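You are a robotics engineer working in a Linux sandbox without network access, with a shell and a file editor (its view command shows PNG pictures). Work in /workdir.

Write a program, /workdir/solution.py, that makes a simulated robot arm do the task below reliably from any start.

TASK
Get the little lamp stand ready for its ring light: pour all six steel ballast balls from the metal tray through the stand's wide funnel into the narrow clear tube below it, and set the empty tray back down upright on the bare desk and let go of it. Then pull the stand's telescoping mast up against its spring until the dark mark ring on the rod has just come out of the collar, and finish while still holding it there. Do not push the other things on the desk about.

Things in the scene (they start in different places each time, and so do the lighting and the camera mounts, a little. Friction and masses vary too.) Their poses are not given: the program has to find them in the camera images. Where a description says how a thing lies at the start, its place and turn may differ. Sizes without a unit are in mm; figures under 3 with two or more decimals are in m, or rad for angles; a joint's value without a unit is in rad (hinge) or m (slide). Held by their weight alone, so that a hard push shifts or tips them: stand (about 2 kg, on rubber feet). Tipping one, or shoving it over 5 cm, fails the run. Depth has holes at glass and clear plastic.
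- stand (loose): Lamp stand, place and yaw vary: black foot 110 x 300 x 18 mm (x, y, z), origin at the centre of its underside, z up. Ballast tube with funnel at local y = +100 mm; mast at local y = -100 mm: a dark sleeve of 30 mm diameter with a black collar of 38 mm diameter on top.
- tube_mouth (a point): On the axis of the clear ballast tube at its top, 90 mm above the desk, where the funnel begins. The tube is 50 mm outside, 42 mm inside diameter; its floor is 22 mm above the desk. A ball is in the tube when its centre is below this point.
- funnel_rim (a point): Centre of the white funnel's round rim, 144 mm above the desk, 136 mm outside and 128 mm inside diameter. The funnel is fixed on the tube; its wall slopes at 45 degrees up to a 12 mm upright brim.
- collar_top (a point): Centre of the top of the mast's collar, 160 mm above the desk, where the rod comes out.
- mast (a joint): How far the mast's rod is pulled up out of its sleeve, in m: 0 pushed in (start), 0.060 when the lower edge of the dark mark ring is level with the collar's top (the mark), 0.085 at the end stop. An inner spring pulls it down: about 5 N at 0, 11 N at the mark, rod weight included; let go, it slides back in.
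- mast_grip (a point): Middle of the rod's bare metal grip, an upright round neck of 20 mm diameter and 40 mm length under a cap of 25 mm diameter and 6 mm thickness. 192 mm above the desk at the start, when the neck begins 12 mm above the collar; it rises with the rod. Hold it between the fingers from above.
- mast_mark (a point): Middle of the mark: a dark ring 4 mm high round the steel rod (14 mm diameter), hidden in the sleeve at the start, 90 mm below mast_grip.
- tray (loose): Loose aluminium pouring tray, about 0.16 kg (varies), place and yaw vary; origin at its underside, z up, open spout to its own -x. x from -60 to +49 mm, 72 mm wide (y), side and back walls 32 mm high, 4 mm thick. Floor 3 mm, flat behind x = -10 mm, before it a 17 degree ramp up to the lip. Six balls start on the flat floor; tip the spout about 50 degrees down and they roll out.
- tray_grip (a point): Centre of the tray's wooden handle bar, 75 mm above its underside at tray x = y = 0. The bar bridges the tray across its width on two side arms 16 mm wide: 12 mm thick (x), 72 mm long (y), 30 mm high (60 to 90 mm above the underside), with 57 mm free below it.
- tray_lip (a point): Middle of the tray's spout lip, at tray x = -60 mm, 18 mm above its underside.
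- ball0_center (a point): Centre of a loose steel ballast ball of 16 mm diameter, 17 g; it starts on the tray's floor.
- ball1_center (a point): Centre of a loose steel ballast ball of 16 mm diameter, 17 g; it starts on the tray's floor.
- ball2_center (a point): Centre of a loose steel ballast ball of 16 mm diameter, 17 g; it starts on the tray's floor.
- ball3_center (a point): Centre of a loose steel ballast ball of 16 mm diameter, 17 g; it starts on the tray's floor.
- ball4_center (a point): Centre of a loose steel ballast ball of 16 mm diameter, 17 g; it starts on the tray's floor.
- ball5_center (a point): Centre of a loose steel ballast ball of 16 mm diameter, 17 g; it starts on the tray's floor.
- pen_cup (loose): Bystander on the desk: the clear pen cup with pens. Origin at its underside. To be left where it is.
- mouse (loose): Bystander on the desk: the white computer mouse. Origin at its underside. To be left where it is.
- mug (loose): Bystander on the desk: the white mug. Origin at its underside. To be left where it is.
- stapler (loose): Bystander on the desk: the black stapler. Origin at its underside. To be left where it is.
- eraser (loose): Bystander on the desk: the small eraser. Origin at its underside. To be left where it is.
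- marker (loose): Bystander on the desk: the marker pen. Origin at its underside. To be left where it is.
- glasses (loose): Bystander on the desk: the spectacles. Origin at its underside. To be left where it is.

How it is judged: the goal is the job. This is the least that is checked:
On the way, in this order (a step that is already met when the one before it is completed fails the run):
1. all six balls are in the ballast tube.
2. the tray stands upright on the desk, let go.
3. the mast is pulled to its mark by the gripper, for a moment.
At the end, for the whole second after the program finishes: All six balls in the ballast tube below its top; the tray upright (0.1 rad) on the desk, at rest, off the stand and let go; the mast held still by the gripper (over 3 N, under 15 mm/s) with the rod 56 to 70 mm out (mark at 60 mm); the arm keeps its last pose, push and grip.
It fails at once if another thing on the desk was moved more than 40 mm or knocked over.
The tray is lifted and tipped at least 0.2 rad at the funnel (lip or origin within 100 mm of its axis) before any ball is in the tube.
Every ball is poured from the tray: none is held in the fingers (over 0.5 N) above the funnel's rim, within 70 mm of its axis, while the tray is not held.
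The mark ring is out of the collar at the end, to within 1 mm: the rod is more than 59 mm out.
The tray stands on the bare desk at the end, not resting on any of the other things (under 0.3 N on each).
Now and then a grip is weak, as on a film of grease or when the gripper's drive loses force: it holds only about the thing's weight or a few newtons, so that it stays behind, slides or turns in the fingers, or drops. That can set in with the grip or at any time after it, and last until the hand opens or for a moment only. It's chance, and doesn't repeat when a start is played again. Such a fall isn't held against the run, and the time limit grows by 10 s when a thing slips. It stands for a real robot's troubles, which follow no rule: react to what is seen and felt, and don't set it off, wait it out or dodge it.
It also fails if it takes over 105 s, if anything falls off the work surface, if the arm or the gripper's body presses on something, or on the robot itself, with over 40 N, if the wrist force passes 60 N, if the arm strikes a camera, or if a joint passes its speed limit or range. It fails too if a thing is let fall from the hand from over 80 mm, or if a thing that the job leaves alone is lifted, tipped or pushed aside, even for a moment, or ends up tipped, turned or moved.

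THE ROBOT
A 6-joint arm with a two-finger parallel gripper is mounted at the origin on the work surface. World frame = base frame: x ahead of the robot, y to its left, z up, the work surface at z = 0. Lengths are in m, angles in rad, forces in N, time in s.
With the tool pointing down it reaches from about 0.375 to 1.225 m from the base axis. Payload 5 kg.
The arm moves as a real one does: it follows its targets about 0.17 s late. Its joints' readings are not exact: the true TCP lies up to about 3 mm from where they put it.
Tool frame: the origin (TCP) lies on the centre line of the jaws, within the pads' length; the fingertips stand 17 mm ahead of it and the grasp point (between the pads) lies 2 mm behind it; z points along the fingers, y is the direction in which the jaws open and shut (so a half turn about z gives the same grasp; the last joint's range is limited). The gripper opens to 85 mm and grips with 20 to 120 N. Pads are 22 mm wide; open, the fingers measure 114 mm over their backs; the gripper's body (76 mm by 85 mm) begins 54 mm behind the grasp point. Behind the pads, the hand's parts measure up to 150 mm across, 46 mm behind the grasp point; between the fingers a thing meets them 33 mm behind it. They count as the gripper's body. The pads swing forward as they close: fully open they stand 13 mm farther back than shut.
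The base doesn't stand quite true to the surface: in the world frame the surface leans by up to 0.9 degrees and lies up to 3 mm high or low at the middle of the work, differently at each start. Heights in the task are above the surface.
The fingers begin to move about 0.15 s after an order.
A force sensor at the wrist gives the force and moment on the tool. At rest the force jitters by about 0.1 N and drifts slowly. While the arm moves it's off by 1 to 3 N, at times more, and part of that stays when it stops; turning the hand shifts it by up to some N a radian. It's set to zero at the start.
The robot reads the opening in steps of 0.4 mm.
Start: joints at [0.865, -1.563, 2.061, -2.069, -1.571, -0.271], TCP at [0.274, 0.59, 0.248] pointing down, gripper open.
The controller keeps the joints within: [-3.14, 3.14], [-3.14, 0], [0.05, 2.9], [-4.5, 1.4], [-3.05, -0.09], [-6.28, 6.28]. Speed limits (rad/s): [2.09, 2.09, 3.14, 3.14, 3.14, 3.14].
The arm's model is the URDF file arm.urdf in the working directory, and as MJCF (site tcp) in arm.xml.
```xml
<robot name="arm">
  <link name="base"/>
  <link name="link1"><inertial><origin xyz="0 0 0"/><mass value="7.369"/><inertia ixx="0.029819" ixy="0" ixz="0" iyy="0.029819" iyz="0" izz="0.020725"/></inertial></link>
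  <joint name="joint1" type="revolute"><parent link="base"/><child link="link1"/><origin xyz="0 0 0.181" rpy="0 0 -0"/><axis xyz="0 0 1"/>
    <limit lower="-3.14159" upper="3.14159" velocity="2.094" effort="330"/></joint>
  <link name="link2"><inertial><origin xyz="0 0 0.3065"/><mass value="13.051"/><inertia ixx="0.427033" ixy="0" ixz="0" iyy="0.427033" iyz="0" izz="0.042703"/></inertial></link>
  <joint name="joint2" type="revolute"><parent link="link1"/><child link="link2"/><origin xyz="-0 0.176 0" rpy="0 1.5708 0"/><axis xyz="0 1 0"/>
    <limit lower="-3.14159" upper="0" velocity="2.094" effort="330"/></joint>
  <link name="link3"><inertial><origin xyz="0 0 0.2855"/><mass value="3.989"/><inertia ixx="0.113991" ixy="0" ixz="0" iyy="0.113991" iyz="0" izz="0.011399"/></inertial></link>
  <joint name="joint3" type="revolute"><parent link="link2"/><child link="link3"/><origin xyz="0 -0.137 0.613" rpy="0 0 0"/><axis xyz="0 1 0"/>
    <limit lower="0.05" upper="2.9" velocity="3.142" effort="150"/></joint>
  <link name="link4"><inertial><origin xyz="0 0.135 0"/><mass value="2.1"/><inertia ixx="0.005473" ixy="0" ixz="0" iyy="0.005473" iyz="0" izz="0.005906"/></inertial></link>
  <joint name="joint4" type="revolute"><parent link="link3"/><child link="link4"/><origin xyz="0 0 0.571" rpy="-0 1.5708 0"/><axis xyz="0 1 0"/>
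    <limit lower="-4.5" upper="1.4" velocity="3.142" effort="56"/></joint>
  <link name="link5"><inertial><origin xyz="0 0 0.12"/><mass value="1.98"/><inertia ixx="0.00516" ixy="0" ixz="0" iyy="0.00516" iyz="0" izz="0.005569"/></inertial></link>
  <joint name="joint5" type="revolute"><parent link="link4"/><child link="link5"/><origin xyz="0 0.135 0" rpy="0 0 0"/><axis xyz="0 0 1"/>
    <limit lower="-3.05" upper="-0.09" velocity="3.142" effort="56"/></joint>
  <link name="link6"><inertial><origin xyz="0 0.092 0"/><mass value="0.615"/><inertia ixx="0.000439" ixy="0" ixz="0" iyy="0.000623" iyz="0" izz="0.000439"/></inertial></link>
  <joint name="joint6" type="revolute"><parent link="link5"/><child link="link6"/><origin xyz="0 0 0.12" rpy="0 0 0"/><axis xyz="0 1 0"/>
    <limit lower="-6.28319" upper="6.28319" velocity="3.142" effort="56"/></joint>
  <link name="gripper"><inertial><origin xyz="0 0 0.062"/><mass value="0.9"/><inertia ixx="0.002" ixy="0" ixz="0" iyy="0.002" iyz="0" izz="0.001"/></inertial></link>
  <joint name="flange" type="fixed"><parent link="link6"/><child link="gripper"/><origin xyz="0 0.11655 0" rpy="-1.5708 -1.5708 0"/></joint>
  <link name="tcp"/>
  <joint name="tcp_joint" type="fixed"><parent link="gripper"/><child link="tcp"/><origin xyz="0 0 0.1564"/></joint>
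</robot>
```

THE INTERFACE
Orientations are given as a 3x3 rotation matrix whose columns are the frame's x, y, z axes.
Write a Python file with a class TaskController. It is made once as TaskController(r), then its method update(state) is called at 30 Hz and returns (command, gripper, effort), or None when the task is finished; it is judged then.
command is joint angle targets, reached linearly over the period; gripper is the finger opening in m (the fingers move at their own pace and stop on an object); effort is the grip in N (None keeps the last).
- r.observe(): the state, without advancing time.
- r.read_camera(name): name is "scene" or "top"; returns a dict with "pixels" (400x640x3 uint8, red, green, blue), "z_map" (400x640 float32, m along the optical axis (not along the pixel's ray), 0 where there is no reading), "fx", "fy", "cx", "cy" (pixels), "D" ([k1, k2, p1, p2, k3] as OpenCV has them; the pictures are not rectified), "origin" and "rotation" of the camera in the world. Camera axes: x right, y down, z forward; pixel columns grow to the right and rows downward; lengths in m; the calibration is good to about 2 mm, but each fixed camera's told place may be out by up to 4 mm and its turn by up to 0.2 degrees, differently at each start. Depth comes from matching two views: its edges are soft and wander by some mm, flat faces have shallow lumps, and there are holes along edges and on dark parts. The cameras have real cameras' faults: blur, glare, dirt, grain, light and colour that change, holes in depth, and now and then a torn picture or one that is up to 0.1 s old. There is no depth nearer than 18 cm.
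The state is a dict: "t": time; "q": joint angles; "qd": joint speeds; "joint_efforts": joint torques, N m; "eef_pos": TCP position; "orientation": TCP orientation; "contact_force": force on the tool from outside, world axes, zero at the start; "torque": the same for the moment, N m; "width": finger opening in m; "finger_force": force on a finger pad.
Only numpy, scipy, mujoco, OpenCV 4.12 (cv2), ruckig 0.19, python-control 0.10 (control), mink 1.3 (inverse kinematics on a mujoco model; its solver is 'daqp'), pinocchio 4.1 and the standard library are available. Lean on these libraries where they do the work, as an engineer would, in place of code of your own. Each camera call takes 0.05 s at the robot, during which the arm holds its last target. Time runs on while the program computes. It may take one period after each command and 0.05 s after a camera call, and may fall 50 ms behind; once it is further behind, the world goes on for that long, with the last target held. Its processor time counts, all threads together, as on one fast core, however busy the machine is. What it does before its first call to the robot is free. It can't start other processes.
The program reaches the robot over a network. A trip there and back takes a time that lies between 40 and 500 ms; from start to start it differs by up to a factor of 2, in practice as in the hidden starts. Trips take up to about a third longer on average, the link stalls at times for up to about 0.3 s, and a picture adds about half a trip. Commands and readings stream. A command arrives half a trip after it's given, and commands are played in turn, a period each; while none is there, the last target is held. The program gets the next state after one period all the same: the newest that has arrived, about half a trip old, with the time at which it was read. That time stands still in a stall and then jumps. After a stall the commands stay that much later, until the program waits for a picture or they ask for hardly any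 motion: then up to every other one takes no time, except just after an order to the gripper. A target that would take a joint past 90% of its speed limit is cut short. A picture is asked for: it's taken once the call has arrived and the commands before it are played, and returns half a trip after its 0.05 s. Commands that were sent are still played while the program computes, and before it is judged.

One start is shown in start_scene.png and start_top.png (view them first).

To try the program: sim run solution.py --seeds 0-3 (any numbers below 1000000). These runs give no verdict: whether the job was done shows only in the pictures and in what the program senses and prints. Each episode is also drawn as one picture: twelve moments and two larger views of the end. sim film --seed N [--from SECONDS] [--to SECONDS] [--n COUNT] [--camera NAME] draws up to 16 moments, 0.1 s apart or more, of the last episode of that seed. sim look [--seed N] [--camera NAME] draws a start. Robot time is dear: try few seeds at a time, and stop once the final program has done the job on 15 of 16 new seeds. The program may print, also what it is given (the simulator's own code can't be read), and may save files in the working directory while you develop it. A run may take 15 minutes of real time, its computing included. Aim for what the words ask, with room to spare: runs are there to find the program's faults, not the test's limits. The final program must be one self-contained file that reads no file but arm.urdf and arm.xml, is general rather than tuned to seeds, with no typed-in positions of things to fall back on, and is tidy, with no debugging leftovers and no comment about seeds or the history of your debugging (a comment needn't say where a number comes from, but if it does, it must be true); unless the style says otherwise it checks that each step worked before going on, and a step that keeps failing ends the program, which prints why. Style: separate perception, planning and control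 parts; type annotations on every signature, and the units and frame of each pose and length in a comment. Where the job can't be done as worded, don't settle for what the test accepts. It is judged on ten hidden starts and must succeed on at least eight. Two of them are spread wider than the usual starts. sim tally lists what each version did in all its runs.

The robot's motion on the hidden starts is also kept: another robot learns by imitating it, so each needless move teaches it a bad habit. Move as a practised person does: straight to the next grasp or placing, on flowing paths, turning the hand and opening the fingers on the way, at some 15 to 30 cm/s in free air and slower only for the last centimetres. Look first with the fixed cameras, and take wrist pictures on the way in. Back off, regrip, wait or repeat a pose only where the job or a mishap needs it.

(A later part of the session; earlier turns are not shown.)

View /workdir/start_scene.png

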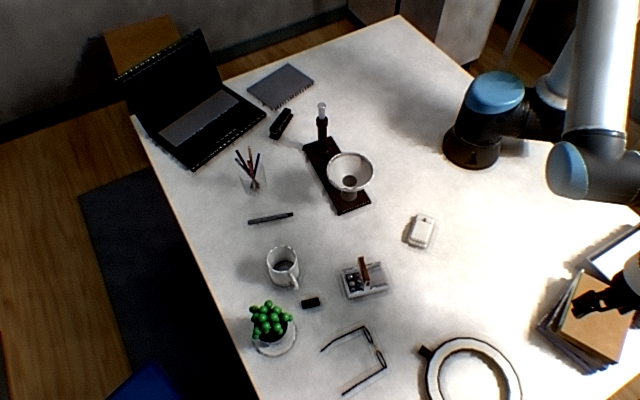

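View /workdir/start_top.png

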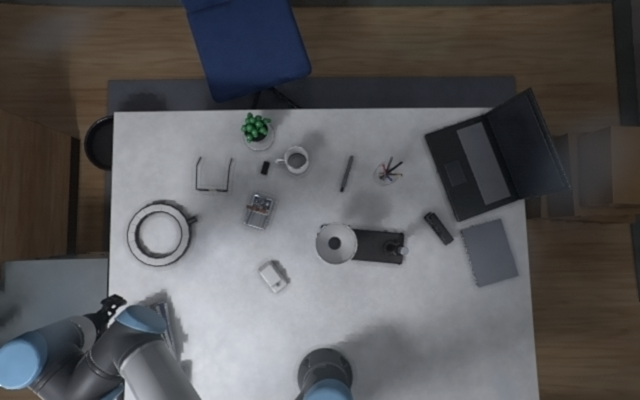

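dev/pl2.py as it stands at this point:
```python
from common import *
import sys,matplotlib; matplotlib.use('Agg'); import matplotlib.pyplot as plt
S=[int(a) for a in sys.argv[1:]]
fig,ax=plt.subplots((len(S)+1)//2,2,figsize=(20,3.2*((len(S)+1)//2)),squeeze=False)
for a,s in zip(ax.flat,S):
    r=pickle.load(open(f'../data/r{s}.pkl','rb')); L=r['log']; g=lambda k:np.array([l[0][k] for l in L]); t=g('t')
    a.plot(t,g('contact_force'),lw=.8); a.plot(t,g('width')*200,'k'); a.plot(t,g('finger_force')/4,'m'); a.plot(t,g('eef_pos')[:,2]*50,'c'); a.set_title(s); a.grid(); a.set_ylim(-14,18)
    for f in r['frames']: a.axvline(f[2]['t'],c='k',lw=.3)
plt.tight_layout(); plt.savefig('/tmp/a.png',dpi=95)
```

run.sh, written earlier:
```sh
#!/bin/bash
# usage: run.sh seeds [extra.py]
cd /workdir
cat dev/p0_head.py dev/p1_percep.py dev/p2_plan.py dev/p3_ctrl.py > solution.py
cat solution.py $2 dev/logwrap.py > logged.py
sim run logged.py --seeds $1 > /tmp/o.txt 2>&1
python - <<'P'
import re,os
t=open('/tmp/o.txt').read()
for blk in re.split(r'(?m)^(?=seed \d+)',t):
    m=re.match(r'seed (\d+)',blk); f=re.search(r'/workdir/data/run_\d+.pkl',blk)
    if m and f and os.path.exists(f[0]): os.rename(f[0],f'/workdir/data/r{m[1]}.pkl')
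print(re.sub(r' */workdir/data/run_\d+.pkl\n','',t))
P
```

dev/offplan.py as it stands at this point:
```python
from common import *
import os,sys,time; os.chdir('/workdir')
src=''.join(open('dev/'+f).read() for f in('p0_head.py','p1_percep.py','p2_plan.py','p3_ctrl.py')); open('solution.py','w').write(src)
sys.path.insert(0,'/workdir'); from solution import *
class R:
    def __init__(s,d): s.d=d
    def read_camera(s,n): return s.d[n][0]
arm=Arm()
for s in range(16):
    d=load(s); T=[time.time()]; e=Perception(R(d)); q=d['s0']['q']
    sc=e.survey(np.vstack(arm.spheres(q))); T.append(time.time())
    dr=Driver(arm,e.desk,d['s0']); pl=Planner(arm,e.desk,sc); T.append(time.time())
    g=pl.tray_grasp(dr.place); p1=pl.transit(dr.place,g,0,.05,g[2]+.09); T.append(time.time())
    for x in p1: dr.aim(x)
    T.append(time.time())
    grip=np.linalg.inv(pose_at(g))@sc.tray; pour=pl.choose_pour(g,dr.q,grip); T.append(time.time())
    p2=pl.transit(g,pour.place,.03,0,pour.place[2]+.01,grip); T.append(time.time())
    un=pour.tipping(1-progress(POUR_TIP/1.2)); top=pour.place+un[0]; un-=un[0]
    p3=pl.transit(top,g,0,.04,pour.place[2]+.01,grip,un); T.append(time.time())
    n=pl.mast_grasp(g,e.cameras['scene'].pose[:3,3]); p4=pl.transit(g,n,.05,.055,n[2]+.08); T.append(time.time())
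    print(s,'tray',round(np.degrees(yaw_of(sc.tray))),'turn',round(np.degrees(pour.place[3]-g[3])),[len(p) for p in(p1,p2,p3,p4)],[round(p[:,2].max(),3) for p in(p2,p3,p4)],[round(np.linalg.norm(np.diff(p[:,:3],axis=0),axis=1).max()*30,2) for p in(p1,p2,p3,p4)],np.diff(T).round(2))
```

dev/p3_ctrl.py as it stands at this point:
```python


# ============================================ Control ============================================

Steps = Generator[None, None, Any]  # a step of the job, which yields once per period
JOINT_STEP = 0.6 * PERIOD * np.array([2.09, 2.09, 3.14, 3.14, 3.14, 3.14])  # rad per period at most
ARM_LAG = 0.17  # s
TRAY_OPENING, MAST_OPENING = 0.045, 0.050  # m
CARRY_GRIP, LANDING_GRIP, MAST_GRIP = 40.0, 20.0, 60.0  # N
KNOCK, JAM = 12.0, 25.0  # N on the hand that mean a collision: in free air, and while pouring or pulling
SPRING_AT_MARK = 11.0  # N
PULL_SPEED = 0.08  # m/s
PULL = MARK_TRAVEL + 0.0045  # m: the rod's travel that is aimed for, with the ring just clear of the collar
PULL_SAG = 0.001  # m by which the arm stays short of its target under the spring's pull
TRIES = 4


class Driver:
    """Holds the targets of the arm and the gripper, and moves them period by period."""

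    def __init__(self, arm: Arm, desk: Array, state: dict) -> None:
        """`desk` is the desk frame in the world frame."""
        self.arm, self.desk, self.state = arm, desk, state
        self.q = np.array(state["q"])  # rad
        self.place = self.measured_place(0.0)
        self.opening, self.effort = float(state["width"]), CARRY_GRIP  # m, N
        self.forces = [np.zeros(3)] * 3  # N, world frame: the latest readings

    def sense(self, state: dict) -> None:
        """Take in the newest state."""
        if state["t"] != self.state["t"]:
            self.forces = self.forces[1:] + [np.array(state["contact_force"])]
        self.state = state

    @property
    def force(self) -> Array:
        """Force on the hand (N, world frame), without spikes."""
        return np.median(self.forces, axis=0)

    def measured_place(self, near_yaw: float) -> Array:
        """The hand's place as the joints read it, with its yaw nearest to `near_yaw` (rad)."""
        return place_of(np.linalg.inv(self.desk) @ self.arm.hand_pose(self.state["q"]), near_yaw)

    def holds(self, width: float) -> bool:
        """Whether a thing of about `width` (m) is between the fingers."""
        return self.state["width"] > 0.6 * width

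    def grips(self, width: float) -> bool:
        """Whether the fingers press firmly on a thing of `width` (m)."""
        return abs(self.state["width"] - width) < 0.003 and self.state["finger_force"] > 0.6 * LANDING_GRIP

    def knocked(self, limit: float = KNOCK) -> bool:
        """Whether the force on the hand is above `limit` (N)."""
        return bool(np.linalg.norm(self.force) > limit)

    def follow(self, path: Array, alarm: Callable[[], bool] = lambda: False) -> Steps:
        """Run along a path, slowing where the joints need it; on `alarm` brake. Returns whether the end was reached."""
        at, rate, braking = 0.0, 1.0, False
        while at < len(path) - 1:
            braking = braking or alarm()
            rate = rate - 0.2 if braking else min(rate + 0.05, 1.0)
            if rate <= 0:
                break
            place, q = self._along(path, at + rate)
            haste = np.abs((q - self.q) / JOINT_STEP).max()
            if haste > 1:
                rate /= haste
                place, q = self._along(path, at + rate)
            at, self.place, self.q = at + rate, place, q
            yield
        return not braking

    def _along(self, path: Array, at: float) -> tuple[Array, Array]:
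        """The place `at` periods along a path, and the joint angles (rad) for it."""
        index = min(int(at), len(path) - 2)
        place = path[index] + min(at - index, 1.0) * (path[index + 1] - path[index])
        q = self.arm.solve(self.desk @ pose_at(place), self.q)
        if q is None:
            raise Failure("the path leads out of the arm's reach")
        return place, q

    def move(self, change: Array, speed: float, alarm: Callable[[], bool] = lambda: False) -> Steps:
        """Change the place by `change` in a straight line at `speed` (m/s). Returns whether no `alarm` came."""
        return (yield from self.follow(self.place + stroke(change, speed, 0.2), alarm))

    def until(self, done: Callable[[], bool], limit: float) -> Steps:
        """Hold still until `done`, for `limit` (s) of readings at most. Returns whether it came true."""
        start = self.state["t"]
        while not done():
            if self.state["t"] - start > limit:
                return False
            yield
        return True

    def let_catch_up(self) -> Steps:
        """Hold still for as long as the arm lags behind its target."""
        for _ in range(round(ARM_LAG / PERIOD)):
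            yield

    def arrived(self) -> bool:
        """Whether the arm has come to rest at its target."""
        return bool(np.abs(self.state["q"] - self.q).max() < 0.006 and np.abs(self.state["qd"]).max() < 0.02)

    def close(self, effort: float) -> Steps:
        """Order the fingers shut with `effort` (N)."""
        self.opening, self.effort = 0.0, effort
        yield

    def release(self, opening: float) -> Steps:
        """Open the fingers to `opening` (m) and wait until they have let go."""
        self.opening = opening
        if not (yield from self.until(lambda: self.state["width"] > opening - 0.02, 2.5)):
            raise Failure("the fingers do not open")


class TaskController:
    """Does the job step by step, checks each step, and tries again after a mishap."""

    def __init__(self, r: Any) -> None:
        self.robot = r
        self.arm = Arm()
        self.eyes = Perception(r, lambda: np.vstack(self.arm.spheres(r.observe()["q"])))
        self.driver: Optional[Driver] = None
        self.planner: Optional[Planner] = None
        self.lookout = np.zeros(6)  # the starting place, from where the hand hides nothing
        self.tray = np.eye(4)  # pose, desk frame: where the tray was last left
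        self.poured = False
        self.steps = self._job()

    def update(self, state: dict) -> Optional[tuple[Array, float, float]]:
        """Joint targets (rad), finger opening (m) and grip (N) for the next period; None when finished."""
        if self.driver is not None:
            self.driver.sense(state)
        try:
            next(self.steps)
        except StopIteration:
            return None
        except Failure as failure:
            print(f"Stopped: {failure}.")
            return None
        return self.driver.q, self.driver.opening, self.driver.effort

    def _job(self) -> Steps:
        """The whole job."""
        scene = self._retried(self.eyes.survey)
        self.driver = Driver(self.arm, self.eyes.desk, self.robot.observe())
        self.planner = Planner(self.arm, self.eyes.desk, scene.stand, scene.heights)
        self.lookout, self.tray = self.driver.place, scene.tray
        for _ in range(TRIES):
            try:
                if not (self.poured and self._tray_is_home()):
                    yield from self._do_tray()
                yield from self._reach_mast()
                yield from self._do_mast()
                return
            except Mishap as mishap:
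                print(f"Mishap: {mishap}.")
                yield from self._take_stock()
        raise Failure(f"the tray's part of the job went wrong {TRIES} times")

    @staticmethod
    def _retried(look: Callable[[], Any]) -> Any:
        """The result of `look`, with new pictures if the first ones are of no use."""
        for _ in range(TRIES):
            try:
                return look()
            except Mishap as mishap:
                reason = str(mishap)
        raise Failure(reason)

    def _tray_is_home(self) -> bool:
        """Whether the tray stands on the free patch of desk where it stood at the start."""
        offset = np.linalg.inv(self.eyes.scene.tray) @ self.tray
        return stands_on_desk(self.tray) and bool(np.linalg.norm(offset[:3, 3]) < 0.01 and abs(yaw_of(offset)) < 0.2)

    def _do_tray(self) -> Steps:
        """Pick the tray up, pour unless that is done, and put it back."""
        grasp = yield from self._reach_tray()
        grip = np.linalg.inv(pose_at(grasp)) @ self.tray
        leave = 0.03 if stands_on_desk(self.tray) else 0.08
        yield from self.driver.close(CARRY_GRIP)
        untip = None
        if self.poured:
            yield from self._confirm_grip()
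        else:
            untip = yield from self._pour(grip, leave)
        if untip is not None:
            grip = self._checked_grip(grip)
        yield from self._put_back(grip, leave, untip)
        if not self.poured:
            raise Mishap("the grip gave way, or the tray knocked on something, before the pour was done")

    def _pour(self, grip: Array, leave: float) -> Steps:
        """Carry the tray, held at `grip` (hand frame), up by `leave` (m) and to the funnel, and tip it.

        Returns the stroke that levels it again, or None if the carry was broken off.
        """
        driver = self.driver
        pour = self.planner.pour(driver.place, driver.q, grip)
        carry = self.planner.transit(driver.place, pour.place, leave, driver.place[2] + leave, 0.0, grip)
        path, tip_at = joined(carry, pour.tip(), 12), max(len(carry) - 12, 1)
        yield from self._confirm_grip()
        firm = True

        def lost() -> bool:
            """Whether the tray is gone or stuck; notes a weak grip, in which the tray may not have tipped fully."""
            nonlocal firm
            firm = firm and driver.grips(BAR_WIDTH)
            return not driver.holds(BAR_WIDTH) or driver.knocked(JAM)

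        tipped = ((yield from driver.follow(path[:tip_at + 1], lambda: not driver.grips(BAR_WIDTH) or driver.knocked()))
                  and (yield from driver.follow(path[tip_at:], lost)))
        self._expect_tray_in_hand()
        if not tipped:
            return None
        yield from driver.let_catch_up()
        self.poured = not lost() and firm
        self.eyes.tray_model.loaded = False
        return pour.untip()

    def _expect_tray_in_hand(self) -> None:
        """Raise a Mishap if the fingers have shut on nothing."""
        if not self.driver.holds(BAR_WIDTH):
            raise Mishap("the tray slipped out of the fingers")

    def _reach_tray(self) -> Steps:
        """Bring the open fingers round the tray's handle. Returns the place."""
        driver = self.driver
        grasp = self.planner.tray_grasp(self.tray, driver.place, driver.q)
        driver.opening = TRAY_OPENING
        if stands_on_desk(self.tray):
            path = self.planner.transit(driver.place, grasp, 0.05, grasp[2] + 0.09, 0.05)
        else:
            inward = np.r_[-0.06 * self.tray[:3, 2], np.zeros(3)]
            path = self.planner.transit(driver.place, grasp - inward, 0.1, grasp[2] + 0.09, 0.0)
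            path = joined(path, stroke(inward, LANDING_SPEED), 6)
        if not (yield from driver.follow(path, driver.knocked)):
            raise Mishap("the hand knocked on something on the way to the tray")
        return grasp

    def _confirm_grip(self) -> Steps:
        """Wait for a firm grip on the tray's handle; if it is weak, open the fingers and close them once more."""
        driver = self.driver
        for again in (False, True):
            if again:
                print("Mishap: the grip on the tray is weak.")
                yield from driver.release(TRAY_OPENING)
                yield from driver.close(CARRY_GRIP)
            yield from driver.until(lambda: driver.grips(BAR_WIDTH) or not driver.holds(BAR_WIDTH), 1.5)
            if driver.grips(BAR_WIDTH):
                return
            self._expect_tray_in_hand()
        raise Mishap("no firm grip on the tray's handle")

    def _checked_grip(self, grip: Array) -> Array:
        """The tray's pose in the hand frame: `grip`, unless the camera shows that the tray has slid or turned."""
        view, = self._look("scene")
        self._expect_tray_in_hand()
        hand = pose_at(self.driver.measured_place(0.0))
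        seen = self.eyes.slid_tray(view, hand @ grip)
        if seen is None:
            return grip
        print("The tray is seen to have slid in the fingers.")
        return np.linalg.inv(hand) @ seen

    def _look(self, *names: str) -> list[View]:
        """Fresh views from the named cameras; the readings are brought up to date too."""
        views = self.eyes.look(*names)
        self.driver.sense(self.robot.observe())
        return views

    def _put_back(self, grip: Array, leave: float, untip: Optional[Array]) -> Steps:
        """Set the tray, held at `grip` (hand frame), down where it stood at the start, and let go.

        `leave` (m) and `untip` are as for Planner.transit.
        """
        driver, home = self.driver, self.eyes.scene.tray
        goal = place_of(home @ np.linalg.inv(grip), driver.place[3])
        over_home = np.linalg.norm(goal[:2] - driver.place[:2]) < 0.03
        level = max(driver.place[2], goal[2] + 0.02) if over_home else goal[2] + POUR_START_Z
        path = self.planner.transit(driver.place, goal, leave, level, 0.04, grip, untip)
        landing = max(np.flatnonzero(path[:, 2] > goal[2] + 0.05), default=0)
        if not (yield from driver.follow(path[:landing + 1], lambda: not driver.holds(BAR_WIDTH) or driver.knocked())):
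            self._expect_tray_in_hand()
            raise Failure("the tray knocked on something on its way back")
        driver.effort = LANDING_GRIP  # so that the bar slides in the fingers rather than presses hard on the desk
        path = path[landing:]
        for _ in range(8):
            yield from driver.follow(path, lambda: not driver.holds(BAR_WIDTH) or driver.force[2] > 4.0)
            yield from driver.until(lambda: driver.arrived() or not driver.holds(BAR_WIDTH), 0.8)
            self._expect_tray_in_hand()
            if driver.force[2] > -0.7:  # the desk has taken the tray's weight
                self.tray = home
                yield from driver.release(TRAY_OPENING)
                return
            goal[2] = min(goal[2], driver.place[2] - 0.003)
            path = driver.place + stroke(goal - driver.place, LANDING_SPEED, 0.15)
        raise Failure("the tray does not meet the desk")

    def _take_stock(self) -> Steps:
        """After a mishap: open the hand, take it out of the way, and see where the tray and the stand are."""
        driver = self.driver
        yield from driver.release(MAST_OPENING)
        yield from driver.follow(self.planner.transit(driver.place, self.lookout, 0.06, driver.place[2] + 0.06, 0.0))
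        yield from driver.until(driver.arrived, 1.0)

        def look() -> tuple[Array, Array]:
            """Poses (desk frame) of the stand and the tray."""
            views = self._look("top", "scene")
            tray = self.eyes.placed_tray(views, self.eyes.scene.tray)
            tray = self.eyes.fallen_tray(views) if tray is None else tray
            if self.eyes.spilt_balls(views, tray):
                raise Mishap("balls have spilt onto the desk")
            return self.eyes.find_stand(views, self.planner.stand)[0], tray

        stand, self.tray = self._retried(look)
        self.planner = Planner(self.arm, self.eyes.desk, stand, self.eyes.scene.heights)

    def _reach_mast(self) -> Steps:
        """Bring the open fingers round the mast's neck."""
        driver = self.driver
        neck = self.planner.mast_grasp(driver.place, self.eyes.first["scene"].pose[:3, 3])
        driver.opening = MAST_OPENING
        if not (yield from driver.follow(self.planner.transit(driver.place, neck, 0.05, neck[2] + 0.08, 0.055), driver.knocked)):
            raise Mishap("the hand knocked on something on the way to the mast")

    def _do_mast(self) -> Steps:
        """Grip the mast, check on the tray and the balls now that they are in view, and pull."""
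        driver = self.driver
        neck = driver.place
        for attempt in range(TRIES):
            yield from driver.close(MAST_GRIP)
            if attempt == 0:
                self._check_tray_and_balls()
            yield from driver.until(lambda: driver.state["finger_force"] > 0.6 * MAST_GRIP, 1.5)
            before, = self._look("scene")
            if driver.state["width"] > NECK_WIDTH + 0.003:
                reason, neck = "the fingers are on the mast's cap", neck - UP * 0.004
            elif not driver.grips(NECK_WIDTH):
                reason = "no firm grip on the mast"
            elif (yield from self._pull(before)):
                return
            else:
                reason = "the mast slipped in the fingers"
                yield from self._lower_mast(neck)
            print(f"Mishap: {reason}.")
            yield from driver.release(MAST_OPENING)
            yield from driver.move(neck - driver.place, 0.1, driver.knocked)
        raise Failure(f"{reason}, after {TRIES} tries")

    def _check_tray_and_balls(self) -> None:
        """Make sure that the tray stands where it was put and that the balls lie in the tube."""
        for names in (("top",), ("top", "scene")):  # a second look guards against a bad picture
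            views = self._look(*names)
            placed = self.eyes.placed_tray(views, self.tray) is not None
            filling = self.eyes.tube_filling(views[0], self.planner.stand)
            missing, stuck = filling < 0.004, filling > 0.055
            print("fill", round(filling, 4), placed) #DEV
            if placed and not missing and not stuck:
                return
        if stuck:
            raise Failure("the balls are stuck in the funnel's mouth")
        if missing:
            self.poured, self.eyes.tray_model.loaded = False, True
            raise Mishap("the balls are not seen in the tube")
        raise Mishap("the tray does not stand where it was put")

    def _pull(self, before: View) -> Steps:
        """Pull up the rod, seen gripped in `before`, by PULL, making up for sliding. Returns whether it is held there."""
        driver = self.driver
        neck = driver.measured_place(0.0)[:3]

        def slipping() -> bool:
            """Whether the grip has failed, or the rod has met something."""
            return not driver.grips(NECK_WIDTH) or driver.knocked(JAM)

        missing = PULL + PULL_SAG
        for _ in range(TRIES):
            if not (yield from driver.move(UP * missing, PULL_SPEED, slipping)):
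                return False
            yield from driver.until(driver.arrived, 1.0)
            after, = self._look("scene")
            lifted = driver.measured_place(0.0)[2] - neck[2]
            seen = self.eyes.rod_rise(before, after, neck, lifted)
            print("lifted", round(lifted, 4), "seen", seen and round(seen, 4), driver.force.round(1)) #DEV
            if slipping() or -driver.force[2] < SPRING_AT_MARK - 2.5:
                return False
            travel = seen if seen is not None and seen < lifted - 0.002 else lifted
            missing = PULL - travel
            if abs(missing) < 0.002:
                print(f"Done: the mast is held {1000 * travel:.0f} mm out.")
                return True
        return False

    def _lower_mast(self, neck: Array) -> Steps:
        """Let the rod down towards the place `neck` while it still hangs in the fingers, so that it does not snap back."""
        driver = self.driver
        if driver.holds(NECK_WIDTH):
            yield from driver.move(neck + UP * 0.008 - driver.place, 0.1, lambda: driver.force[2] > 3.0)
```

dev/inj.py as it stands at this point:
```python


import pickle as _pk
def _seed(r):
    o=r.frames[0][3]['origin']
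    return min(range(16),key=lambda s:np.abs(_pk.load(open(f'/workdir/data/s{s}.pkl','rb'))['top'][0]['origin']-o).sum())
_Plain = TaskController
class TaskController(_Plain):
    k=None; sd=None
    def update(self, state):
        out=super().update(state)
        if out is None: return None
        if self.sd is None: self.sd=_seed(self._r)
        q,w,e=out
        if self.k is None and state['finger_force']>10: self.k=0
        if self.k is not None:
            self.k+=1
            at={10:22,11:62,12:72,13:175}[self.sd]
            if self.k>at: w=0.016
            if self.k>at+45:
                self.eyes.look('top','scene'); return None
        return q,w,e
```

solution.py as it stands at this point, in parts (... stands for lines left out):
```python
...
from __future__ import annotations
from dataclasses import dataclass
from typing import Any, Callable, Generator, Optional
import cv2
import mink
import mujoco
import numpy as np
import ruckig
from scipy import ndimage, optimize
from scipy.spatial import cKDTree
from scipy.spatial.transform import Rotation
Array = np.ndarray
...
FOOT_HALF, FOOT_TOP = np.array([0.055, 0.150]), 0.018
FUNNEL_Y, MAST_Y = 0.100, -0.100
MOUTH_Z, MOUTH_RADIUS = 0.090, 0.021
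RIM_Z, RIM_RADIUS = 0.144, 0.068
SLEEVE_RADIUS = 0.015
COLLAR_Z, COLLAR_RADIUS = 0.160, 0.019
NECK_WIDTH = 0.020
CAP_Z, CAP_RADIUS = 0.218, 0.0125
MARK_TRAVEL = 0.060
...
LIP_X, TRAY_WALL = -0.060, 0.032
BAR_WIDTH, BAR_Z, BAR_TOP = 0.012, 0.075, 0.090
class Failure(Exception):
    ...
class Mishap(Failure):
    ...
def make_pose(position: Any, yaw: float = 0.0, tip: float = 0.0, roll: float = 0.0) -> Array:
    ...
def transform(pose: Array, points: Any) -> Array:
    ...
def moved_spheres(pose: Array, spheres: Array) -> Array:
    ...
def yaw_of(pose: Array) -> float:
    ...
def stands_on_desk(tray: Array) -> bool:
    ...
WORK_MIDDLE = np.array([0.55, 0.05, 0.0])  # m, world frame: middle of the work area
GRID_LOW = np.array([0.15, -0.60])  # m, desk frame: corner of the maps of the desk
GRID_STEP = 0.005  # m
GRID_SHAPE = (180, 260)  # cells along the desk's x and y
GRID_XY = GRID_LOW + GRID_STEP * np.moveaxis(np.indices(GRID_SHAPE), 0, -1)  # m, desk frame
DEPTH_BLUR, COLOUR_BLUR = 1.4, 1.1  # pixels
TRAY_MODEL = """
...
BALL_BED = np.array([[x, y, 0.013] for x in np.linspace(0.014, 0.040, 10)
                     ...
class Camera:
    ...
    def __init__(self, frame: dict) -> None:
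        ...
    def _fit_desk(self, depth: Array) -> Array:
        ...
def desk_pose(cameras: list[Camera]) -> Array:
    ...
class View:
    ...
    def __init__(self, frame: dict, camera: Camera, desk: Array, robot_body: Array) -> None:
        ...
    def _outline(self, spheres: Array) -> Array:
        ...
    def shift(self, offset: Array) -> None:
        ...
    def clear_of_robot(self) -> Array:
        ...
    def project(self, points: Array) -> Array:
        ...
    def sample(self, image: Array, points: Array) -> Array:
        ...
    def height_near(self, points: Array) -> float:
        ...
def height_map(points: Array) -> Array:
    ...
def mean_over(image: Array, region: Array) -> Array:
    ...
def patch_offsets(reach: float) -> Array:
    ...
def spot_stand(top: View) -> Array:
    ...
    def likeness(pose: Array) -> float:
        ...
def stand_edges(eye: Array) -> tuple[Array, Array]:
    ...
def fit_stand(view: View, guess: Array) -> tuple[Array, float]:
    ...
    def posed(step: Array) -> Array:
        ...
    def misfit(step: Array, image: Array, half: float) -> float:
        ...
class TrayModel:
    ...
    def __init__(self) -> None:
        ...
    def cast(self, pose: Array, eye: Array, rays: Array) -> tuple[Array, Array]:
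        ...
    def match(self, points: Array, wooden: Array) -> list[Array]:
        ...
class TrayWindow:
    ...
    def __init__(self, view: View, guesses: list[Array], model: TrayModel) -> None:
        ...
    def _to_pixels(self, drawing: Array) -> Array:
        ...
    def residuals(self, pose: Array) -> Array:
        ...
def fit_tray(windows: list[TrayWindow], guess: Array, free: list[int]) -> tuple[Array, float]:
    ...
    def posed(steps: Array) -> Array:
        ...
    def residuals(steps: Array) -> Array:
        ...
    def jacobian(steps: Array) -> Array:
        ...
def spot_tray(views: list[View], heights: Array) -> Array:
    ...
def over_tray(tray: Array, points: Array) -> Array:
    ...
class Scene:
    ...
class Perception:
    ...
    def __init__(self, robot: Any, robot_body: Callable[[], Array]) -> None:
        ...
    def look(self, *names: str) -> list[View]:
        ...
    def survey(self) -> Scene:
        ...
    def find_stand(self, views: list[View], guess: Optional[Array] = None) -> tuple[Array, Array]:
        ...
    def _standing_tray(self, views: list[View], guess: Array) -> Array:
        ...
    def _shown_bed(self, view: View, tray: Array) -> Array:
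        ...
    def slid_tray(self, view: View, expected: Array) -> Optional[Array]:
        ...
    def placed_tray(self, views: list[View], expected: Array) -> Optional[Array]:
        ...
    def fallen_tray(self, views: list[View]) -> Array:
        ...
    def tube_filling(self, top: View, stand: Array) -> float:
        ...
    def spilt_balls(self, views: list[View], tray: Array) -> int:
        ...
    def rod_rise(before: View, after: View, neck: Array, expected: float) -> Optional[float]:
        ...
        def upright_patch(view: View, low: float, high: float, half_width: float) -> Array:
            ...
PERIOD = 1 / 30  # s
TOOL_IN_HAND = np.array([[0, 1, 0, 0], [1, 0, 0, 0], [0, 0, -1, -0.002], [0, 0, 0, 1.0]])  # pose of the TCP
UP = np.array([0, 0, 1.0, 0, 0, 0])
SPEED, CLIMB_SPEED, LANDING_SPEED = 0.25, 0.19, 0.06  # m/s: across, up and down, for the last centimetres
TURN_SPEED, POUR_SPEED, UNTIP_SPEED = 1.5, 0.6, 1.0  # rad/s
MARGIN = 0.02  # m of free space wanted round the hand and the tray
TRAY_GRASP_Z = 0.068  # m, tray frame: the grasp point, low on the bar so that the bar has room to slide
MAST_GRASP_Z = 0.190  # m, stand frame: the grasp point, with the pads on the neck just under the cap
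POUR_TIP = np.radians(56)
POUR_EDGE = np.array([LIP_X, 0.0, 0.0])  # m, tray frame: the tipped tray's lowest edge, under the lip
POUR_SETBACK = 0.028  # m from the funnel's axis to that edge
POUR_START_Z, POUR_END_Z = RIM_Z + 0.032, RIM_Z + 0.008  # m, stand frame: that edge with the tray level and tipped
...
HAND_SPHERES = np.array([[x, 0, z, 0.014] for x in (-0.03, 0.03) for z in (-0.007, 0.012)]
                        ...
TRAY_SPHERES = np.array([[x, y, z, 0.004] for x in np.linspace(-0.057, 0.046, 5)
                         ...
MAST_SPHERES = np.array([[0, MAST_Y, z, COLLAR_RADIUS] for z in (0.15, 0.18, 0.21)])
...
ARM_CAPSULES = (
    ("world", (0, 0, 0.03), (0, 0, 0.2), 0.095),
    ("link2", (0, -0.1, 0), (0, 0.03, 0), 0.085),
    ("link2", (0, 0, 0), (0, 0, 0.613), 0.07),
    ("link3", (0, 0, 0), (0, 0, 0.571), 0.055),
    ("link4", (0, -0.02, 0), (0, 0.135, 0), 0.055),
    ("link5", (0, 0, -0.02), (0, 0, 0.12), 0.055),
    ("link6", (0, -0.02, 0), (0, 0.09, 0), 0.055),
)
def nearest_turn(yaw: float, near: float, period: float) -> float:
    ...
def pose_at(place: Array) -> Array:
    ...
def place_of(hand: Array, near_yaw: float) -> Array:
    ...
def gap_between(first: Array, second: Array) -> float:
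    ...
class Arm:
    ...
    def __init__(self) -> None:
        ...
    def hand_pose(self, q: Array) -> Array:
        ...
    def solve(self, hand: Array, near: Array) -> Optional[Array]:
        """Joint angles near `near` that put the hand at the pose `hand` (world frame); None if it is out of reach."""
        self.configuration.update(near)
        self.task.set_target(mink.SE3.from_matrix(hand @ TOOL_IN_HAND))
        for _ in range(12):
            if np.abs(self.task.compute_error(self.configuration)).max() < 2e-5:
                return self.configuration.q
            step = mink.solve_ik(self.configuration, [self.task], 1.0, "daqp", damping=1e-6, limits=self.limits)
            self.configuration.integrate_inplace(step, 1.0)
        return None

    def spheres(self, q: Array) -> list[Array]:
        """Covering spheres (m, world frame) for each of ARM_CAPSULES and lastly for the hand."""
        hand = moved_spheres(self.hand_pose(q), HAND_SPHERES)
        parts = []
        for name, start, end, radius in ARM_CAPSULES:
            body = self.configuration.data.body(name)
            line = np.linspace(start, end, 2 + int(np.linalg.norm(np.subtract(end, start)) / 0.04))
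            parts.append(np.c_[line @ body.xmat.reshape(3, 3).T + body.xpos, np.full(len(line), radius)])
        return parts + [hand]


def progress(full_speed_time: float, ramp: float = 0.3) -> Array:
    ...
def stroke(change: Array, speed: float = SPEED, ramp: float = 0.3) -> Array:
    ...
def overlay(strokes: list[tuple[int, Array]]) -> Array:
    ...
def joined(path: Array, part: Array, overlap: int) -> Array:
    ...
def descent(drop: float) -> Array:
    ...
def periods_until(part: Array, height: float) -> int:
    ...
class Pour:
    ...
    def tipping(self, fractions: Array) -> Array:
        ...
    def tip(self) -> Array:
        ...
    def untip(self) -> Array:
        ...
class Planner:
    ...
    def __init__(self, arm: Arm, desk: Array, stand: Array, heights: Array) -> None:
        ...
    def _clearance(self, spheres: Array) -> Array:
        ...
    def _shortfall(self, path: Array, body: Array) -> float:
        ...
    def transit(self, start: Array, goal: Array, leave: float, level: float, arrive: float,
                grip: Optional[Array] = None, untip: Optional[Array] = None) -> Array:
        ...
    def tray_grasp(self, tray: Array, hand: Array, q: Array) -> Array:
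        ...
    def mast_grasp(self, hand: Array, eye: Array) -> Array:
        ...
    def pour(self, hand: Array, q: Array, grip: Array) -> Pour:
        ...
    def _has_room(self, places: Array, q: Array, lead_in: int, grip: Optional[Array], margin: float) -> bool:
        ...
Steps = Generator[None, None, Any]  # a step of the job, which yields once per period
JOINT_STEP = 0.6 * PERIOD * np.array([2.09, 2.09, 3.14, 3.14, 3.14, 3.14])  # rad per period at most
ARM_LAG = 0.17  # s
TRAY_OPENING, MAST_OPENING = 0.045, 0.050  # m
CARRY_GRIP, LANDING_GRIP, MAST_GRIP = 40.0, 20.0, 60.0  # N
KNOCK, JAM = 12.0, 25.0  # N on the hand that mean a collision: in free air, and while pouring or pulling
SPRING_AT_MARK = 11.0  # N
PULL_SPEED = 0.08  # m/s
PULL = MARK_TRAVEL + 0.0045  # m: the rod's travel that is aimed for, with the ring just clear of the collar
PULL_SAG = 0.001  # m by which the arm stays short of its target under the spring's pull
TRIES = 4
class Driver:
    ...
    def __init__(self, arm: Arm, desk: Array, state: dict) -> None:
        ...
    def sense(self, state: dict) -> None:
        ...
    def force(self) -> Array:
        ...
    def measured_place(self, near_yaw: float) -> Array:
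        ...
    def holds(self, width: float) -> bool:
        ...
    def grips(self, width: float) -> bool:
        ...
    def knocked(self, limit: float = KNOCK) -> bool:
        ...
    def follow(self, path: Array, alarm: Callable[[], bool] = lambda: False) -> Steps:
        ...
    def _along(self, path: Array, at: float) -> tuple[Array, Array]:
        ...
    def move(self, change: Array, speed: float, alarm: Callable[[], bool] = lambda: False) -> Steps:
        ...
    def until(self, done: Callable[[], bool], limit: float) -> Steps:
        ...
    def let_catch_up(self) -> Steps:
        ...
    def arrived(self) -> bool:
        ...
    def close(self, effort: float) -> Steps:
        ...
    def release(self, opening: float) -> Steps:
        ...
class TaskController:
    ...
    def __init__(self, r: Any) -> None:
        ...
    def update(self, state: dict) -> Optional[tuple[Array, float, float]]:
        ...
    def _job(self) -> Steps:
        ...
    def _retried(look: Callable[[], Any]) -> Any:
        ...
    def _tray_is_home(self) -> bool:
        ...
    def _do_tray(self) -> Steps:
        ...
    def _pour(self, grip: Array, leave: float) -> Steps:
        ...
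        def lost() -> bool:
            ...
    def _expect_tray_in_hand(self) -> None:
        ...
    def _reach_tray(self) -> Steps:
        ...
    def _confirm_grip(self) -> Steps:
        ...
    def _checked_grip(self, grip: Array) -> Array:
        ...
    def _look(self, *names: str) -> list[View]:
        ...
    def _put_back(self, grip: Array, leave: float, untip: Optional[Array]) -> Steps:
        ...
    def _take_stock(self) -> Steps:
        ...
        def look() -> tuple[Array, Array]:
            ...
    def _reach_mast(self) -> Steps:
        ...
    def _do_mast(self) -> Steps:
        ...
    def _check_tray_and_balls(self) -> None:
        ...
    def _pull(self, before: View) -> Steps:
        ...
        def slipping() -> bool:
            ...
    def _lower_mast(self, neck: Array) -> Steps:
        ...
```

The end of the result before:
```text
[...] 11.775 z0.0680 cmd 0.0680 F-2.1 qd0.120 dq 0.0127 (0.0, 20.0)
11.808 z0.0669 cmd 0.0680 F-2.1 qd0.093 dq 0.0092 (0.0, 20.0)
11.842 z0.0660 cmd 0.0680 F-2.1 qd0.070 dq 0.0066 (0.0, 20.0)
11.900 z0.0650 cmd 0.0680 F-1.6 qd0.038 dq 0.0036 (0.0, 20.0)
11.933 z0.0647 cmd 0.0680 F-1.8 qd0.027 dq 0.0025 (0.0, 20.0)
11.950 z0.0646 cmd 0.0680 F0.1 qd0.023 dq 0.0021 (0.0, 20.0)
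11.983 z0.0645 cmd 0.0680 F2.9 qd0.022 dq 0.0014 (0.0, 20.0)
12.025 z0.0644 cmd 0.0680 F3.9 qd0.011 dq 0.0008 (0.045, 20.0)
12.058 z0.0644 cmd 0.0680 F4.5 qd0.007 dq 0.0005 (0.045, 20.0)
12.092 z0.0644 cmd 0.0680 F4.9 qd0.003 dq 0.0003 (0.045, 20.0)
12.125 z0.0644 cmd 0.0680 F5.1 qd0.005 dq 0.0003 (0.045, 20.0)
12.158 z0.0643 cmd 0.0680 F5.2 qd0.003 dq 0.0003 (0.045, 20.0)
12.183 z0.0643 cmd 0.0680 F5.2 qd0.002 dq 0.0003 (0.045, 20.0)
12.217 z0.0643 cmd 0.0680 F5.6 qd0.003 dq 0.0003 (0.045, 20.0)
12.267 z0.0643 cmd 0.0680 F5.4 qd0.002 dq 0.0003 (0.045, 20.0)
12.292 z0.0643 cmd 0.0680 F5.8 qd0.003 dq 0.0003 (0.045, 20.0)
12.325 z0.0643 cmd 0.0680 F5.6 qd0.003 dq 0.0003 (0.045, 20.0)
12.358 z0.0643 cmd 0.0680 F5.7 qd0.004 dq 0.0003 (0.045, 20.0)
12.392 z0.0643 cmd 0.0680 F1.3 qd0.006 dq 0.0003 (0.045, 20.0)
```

```bash
cd /workdir/dev; python - <<'E'
s=open('p3_ctrl.py').read()
def rep(a,b):
    global s
    assert a in s,a
    s=s.replace(a,b)
def between(a,b,new):
    global s
    i=s.index(a); j=s.index(b,i); s=s[:i]+new+s[j:]
rep("CARRY_GRIP, LANDING_GRIP, MAST_GRIP = 40.0, 20.0, 60.0  # N","""TRAY_GRIP = 20.0  # N: light, so that a tray that hangs low slides back up rather than presses hard on the desk
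MAST_GRIP = 50.0  # N""")
s=s.replace("CARRY_GRIP","TRAY_GRIP")
rep("> 0.6 * LANDING_GRIP","> 0.5 * self.effort")
rep('''lambda: driver.state["finger_force"] > 0.6 * MAST_GRIP''','''lambda: driver.state["finger_force"] > 0.5 * MAST_GRIP''')
rep("        return np.linalg.inv(hand) @ seen\n","        return np.linalg.inv(hand) @ seen @ make_pose([0.0, 0.0, -0.002])  # rather too low than too high\n")
between("        landing = max(","    def _take_stock(",'''        for _ in range(12):
            yield from driver.follow(path, lambda: not driver.holds(BAR_WIDTH) or driver.knocked() or driver.force[2] > 4.0)
            yield from driver.until(lambda: driver.arrived() or driver.force[2] > 1.5 or not driver.holds(BAR_WIDTH), 1.0)
            low = driver.place[2] < goal[2] + 0.035 and np.linalg.norm(goal[:2] - driver.place[:2]) < 0.01
            if low and (yield from driver.until(lambda: driver.force[2] > -0.7, 0.25)) and driver.holds(BAR_WIDTH):
                self.tray = home  # the desk has taken its weight
                yield from driver.release(TRAY_OPENING)
                return
            self._expect_tray_in_hand()
            if low:
                goal[2] = min(goal[2], driver.place[2] - 0.0015)
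                path = driver.place + stroke(goal - driver.place, LANDING_SPEED, 0.15)
            else:
                print("Mishap: the tray knocked on something on its way back.")
                path = self.planner.transit(driver.place, goal, 0.04, min(driver.place[2] + 0.04, 0.35), 0.08, grip)
        raise Failure("the tray does not get down onto the desk")

''')
open('p3_ctrl.py','w').write(s)
E
cat > inj.py <<'E'


import pickle as _pk
def _seed(r):
    o=r.frames[0][3]['origin']
    return min(range(16),key=lambda s:np.abs(_pk.load(open(f'/workdir/data/s{s}.pkl','rb'))['top'][0]['origin']-o).sum())
MODES={10:'stay',11:'drive',12:'slide20',13:'funnel',14:'slide7+mastslide',15:'mastdrive',8:'dropempty',9:'oncap'}
_Plain = TaskController
class TaskController(_Plain):
    k=None; sd=None; m=None; n=0; weak=False
    def _reach_tray(self):
        self.sd=_seed(self._r); self.mode=MODES[self.sd]; print('INJECT',self.mode)
        off=0.02 if 'slide20' in self.mode else 0.007 if 'slide7' in self.mode else 0
        if off:
            f=self.planner.tray_grasp; self.planner.tray_grasp=lambda *a:f(*a)+UP*off
        g=yield from super()._reach_tray()
        if off:
            self.shift=off
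        return g-UP*off
    def _reach_mast(self):
        if self.mode=='oncap':
            f=self.planner.mast_grasp; self.planner.mast_grasp=lambda *a:f(*a)+UP*.007
        yield from super()._reach_mast()
    def _pull(self,b):
        if self.m is None: self.m=0
        return (yield from super()._pull(b))
    def _checked_grip(self,g):
        r=super()._checked_grip(g); print('grip change',(np.linalg.inv(g)@r)[:3,3].round(4)); self.j=0; return r
    def update(self, state):
        state=dict(state); mode=getattr(self,'mode','')
        if self.k is None and state['finger_force']>10: self.k=0
        if self.k is not None: self.k+=1
        if self.m is not None: self.m+=1
        if hasattr(self,'j'): self.j+=1
        k=self.k or 0; m=self.m or 0; j=getattr(self,'j',0); w=None
        if mode=='stay' and 1<=k<22: w=.016
        if mode=='stay' and 1<=k<30: state.update(width=.0116,finger_force=20.)
        if mode=='drive' and k==25: self.weak=True
        if mode=='mastdrive' and m==20: self.weak=True
        if self.weak:
            state['finger_force']=2.
            if self.driver.opening>0: self.weak=False
        if mode=='funnel' and 1<=j<12: w=.02
        if mode=='funnel' and 1<=j<14: state.update(width=.0116,finger_force=20.)
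        if mode=='dropempty' and j and not hasattr(self,'d0') and self.driver.place[2]<.17: self.d0=j
        if mode=='dropempty' and hasattr(self,'d0') and j<self.d0+8: w=.018
        if 'mastslide' in mode and 10<=m<18: w=.0215
        if 'mastslide' in mode and 10<=m<36: state.update(width=.02,finger_force=50.)
        out=super().update(state)
        if out is None: return None
        return out[0],out[1] if w is None else w,out[2]
E
./run.sh 8-15 dev/inj.py; python pl2.py 8 9 10 11 12 13 14 15
```

View /tmp/a.png

```text
seed 8: ran (42.09 s, 3.69 s of it while the program computed)
  peaks (forces smoothed over 0.04 s; joint_speed as a share of its limit): {'wrist_N': 35.01, 'joint_speed': 0.31}
  printed:
    INJECT dropempty
    The tray is seen to have slid in the fingers.
    grip change [ 0.      0.0015 -0.0111]
    Mishap: the tray slipped out of the fingers.
    INJECT dropempty
    Mishap: the tray slipped out of the fingers.
    INJECT dropempty
    fill 0.0185 True
    lifted 0.0644 seen 0.0649 [  0.8  -0.5 -12. ]
    Done: the mast is held 64 mm out.
seed 9: stopped at 12.74 s: the force at the wrist passed 60 N (12.74 s, 0.32 s of it while the program computed)
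  peaks (forces smoothed over 0.04 s; joint_speed as a share of its limit): {'wrist_N': 60.08, 'joint_speed': 0.35}
  printed:
    INJECT oncap
    grip change [0. 0. 0.]
seed 10: ran (29.27 s, 0.44 s of it while the program computed)
  peaks (forces smoothed over 0.04 s; joint_speed as a share of its limit): {'wrist_N': 12.02, 'joint_speed': 0.29}
  printed:
    INJECT stay
    Mishap: the tray slipped out of the fingers.
    INJECT stay
    grip change [0. 0. 0.]
    fill 0.0162 True
    lifted 0.0644 seen 0.0649 [  1.   -1.1 -11.9]
    Done: the mast is held 64 mm out.
seed 11: ran (32.47 s, 0.7 s of it while the program computed)
  peaks (forces smoothed over 0.04 s; joint_speed as a share of its limit): {'wrist_N': 12.0, 'joint_speed': 0.3}
  printed:
    INJECT drive
    Mishap: the grip gave way, or the tray knocked on something, before the pour was done.
    INJECT drive
    The tray is seen to have slid in the fingers.
    grip change [-0.      0.0005 -0.0127]
    fill 0.0155 True
    lifted 0.0644 seen 0.0649 [  0.6  -1.2 -11.7]
    Done: the mast is held 64 mm out.
seed 12: ran (20.05 s, 0.41 s of it while the program computed)
  peaks (forces smoothed over 0.04 s; joint_speed as a share of its limit): {'wrist_N': 12.05, 'joint_speed': 0.48}
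  printed:
    INJECT slide20
    The tray is seen to have slid in the fingers.
    grip change [ 0.      0.0052 -0.0249]
    fill 0.0197 True
    lifted 0.0643 seen 0.0643 [  1.   -1.3 -11.4]
    Done: the mast is held 64 mm out.
seed 13: ran (20.64 s, 0.28 s of it while the program computed)
  peaks (forces smoothed over 0.04 s; joint_speed as a share of its limit): {'wrist_N': 11.97, 'joint_speed': 0.45}
  printed:
    INJECT funnel
    grip change [0. 0. 0.]
    fill 0.0193 True
    lifted 0.0643 seen 0.0658 [  1.7  -0.8 -12. ]
    Done: the mast is held 64 mm out.
seed 14: ran (22.63 s, 0.42 s of it while the program computed)
  peaks (forces smoothed over 0.04 s; joint_speed as a share of its limit): {'wrist_N': 14.05, 'joint_speed': 0.35}
  printed:
    INJECT slide7+mastslide
    The tray is seen to have slid in the fingers.
    grip change [ 0.      0.0033 -0.0142]
    fill 0.0219 True
    lifted 0.064 seen 0.063 [  1.2  -0.9 -11.7]
    Done: the mast is held 64 mm out.
seed 15: ran (22.26 s, 0.29 s of it while the program computed)
  peaks (forces smoothed over 0.04 s; joint_speed as a share of its limit): {'wrist_N': 11.94, 'joint_speed': 0.31}
  printed:
    INJECT mastdrive
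    grip change [0. 0. 0.]
    fill 0.0163 True
    Mishap: the mast slipped in the fingers.
    lifted 0.0644 seen 0.0629 [  0.5  -1.  -11.3]
    Done: the mast is held 64 mm out.
seed 8 drawn, picture: /workdir/pics/film_42_8.png
seed 9 drawn, picture: /workdir/pics/film_42_9.png
seed 10 drawn, picture: /workdir/pics/film_42_10.png
seed 11 drawn, picture: /workdir/pics/film_42_11.png
seed 12 drawn, picture: /workdir/pics/film_42_12.png
seed 13 drawn, picture: /workdir/pics/film_42_13.png
seed 14 drawn, picture: /workdir/pics/film_42_14.png
seed 15 drawn, picture: /workdir/pics/film_42_15.png
8 run
```

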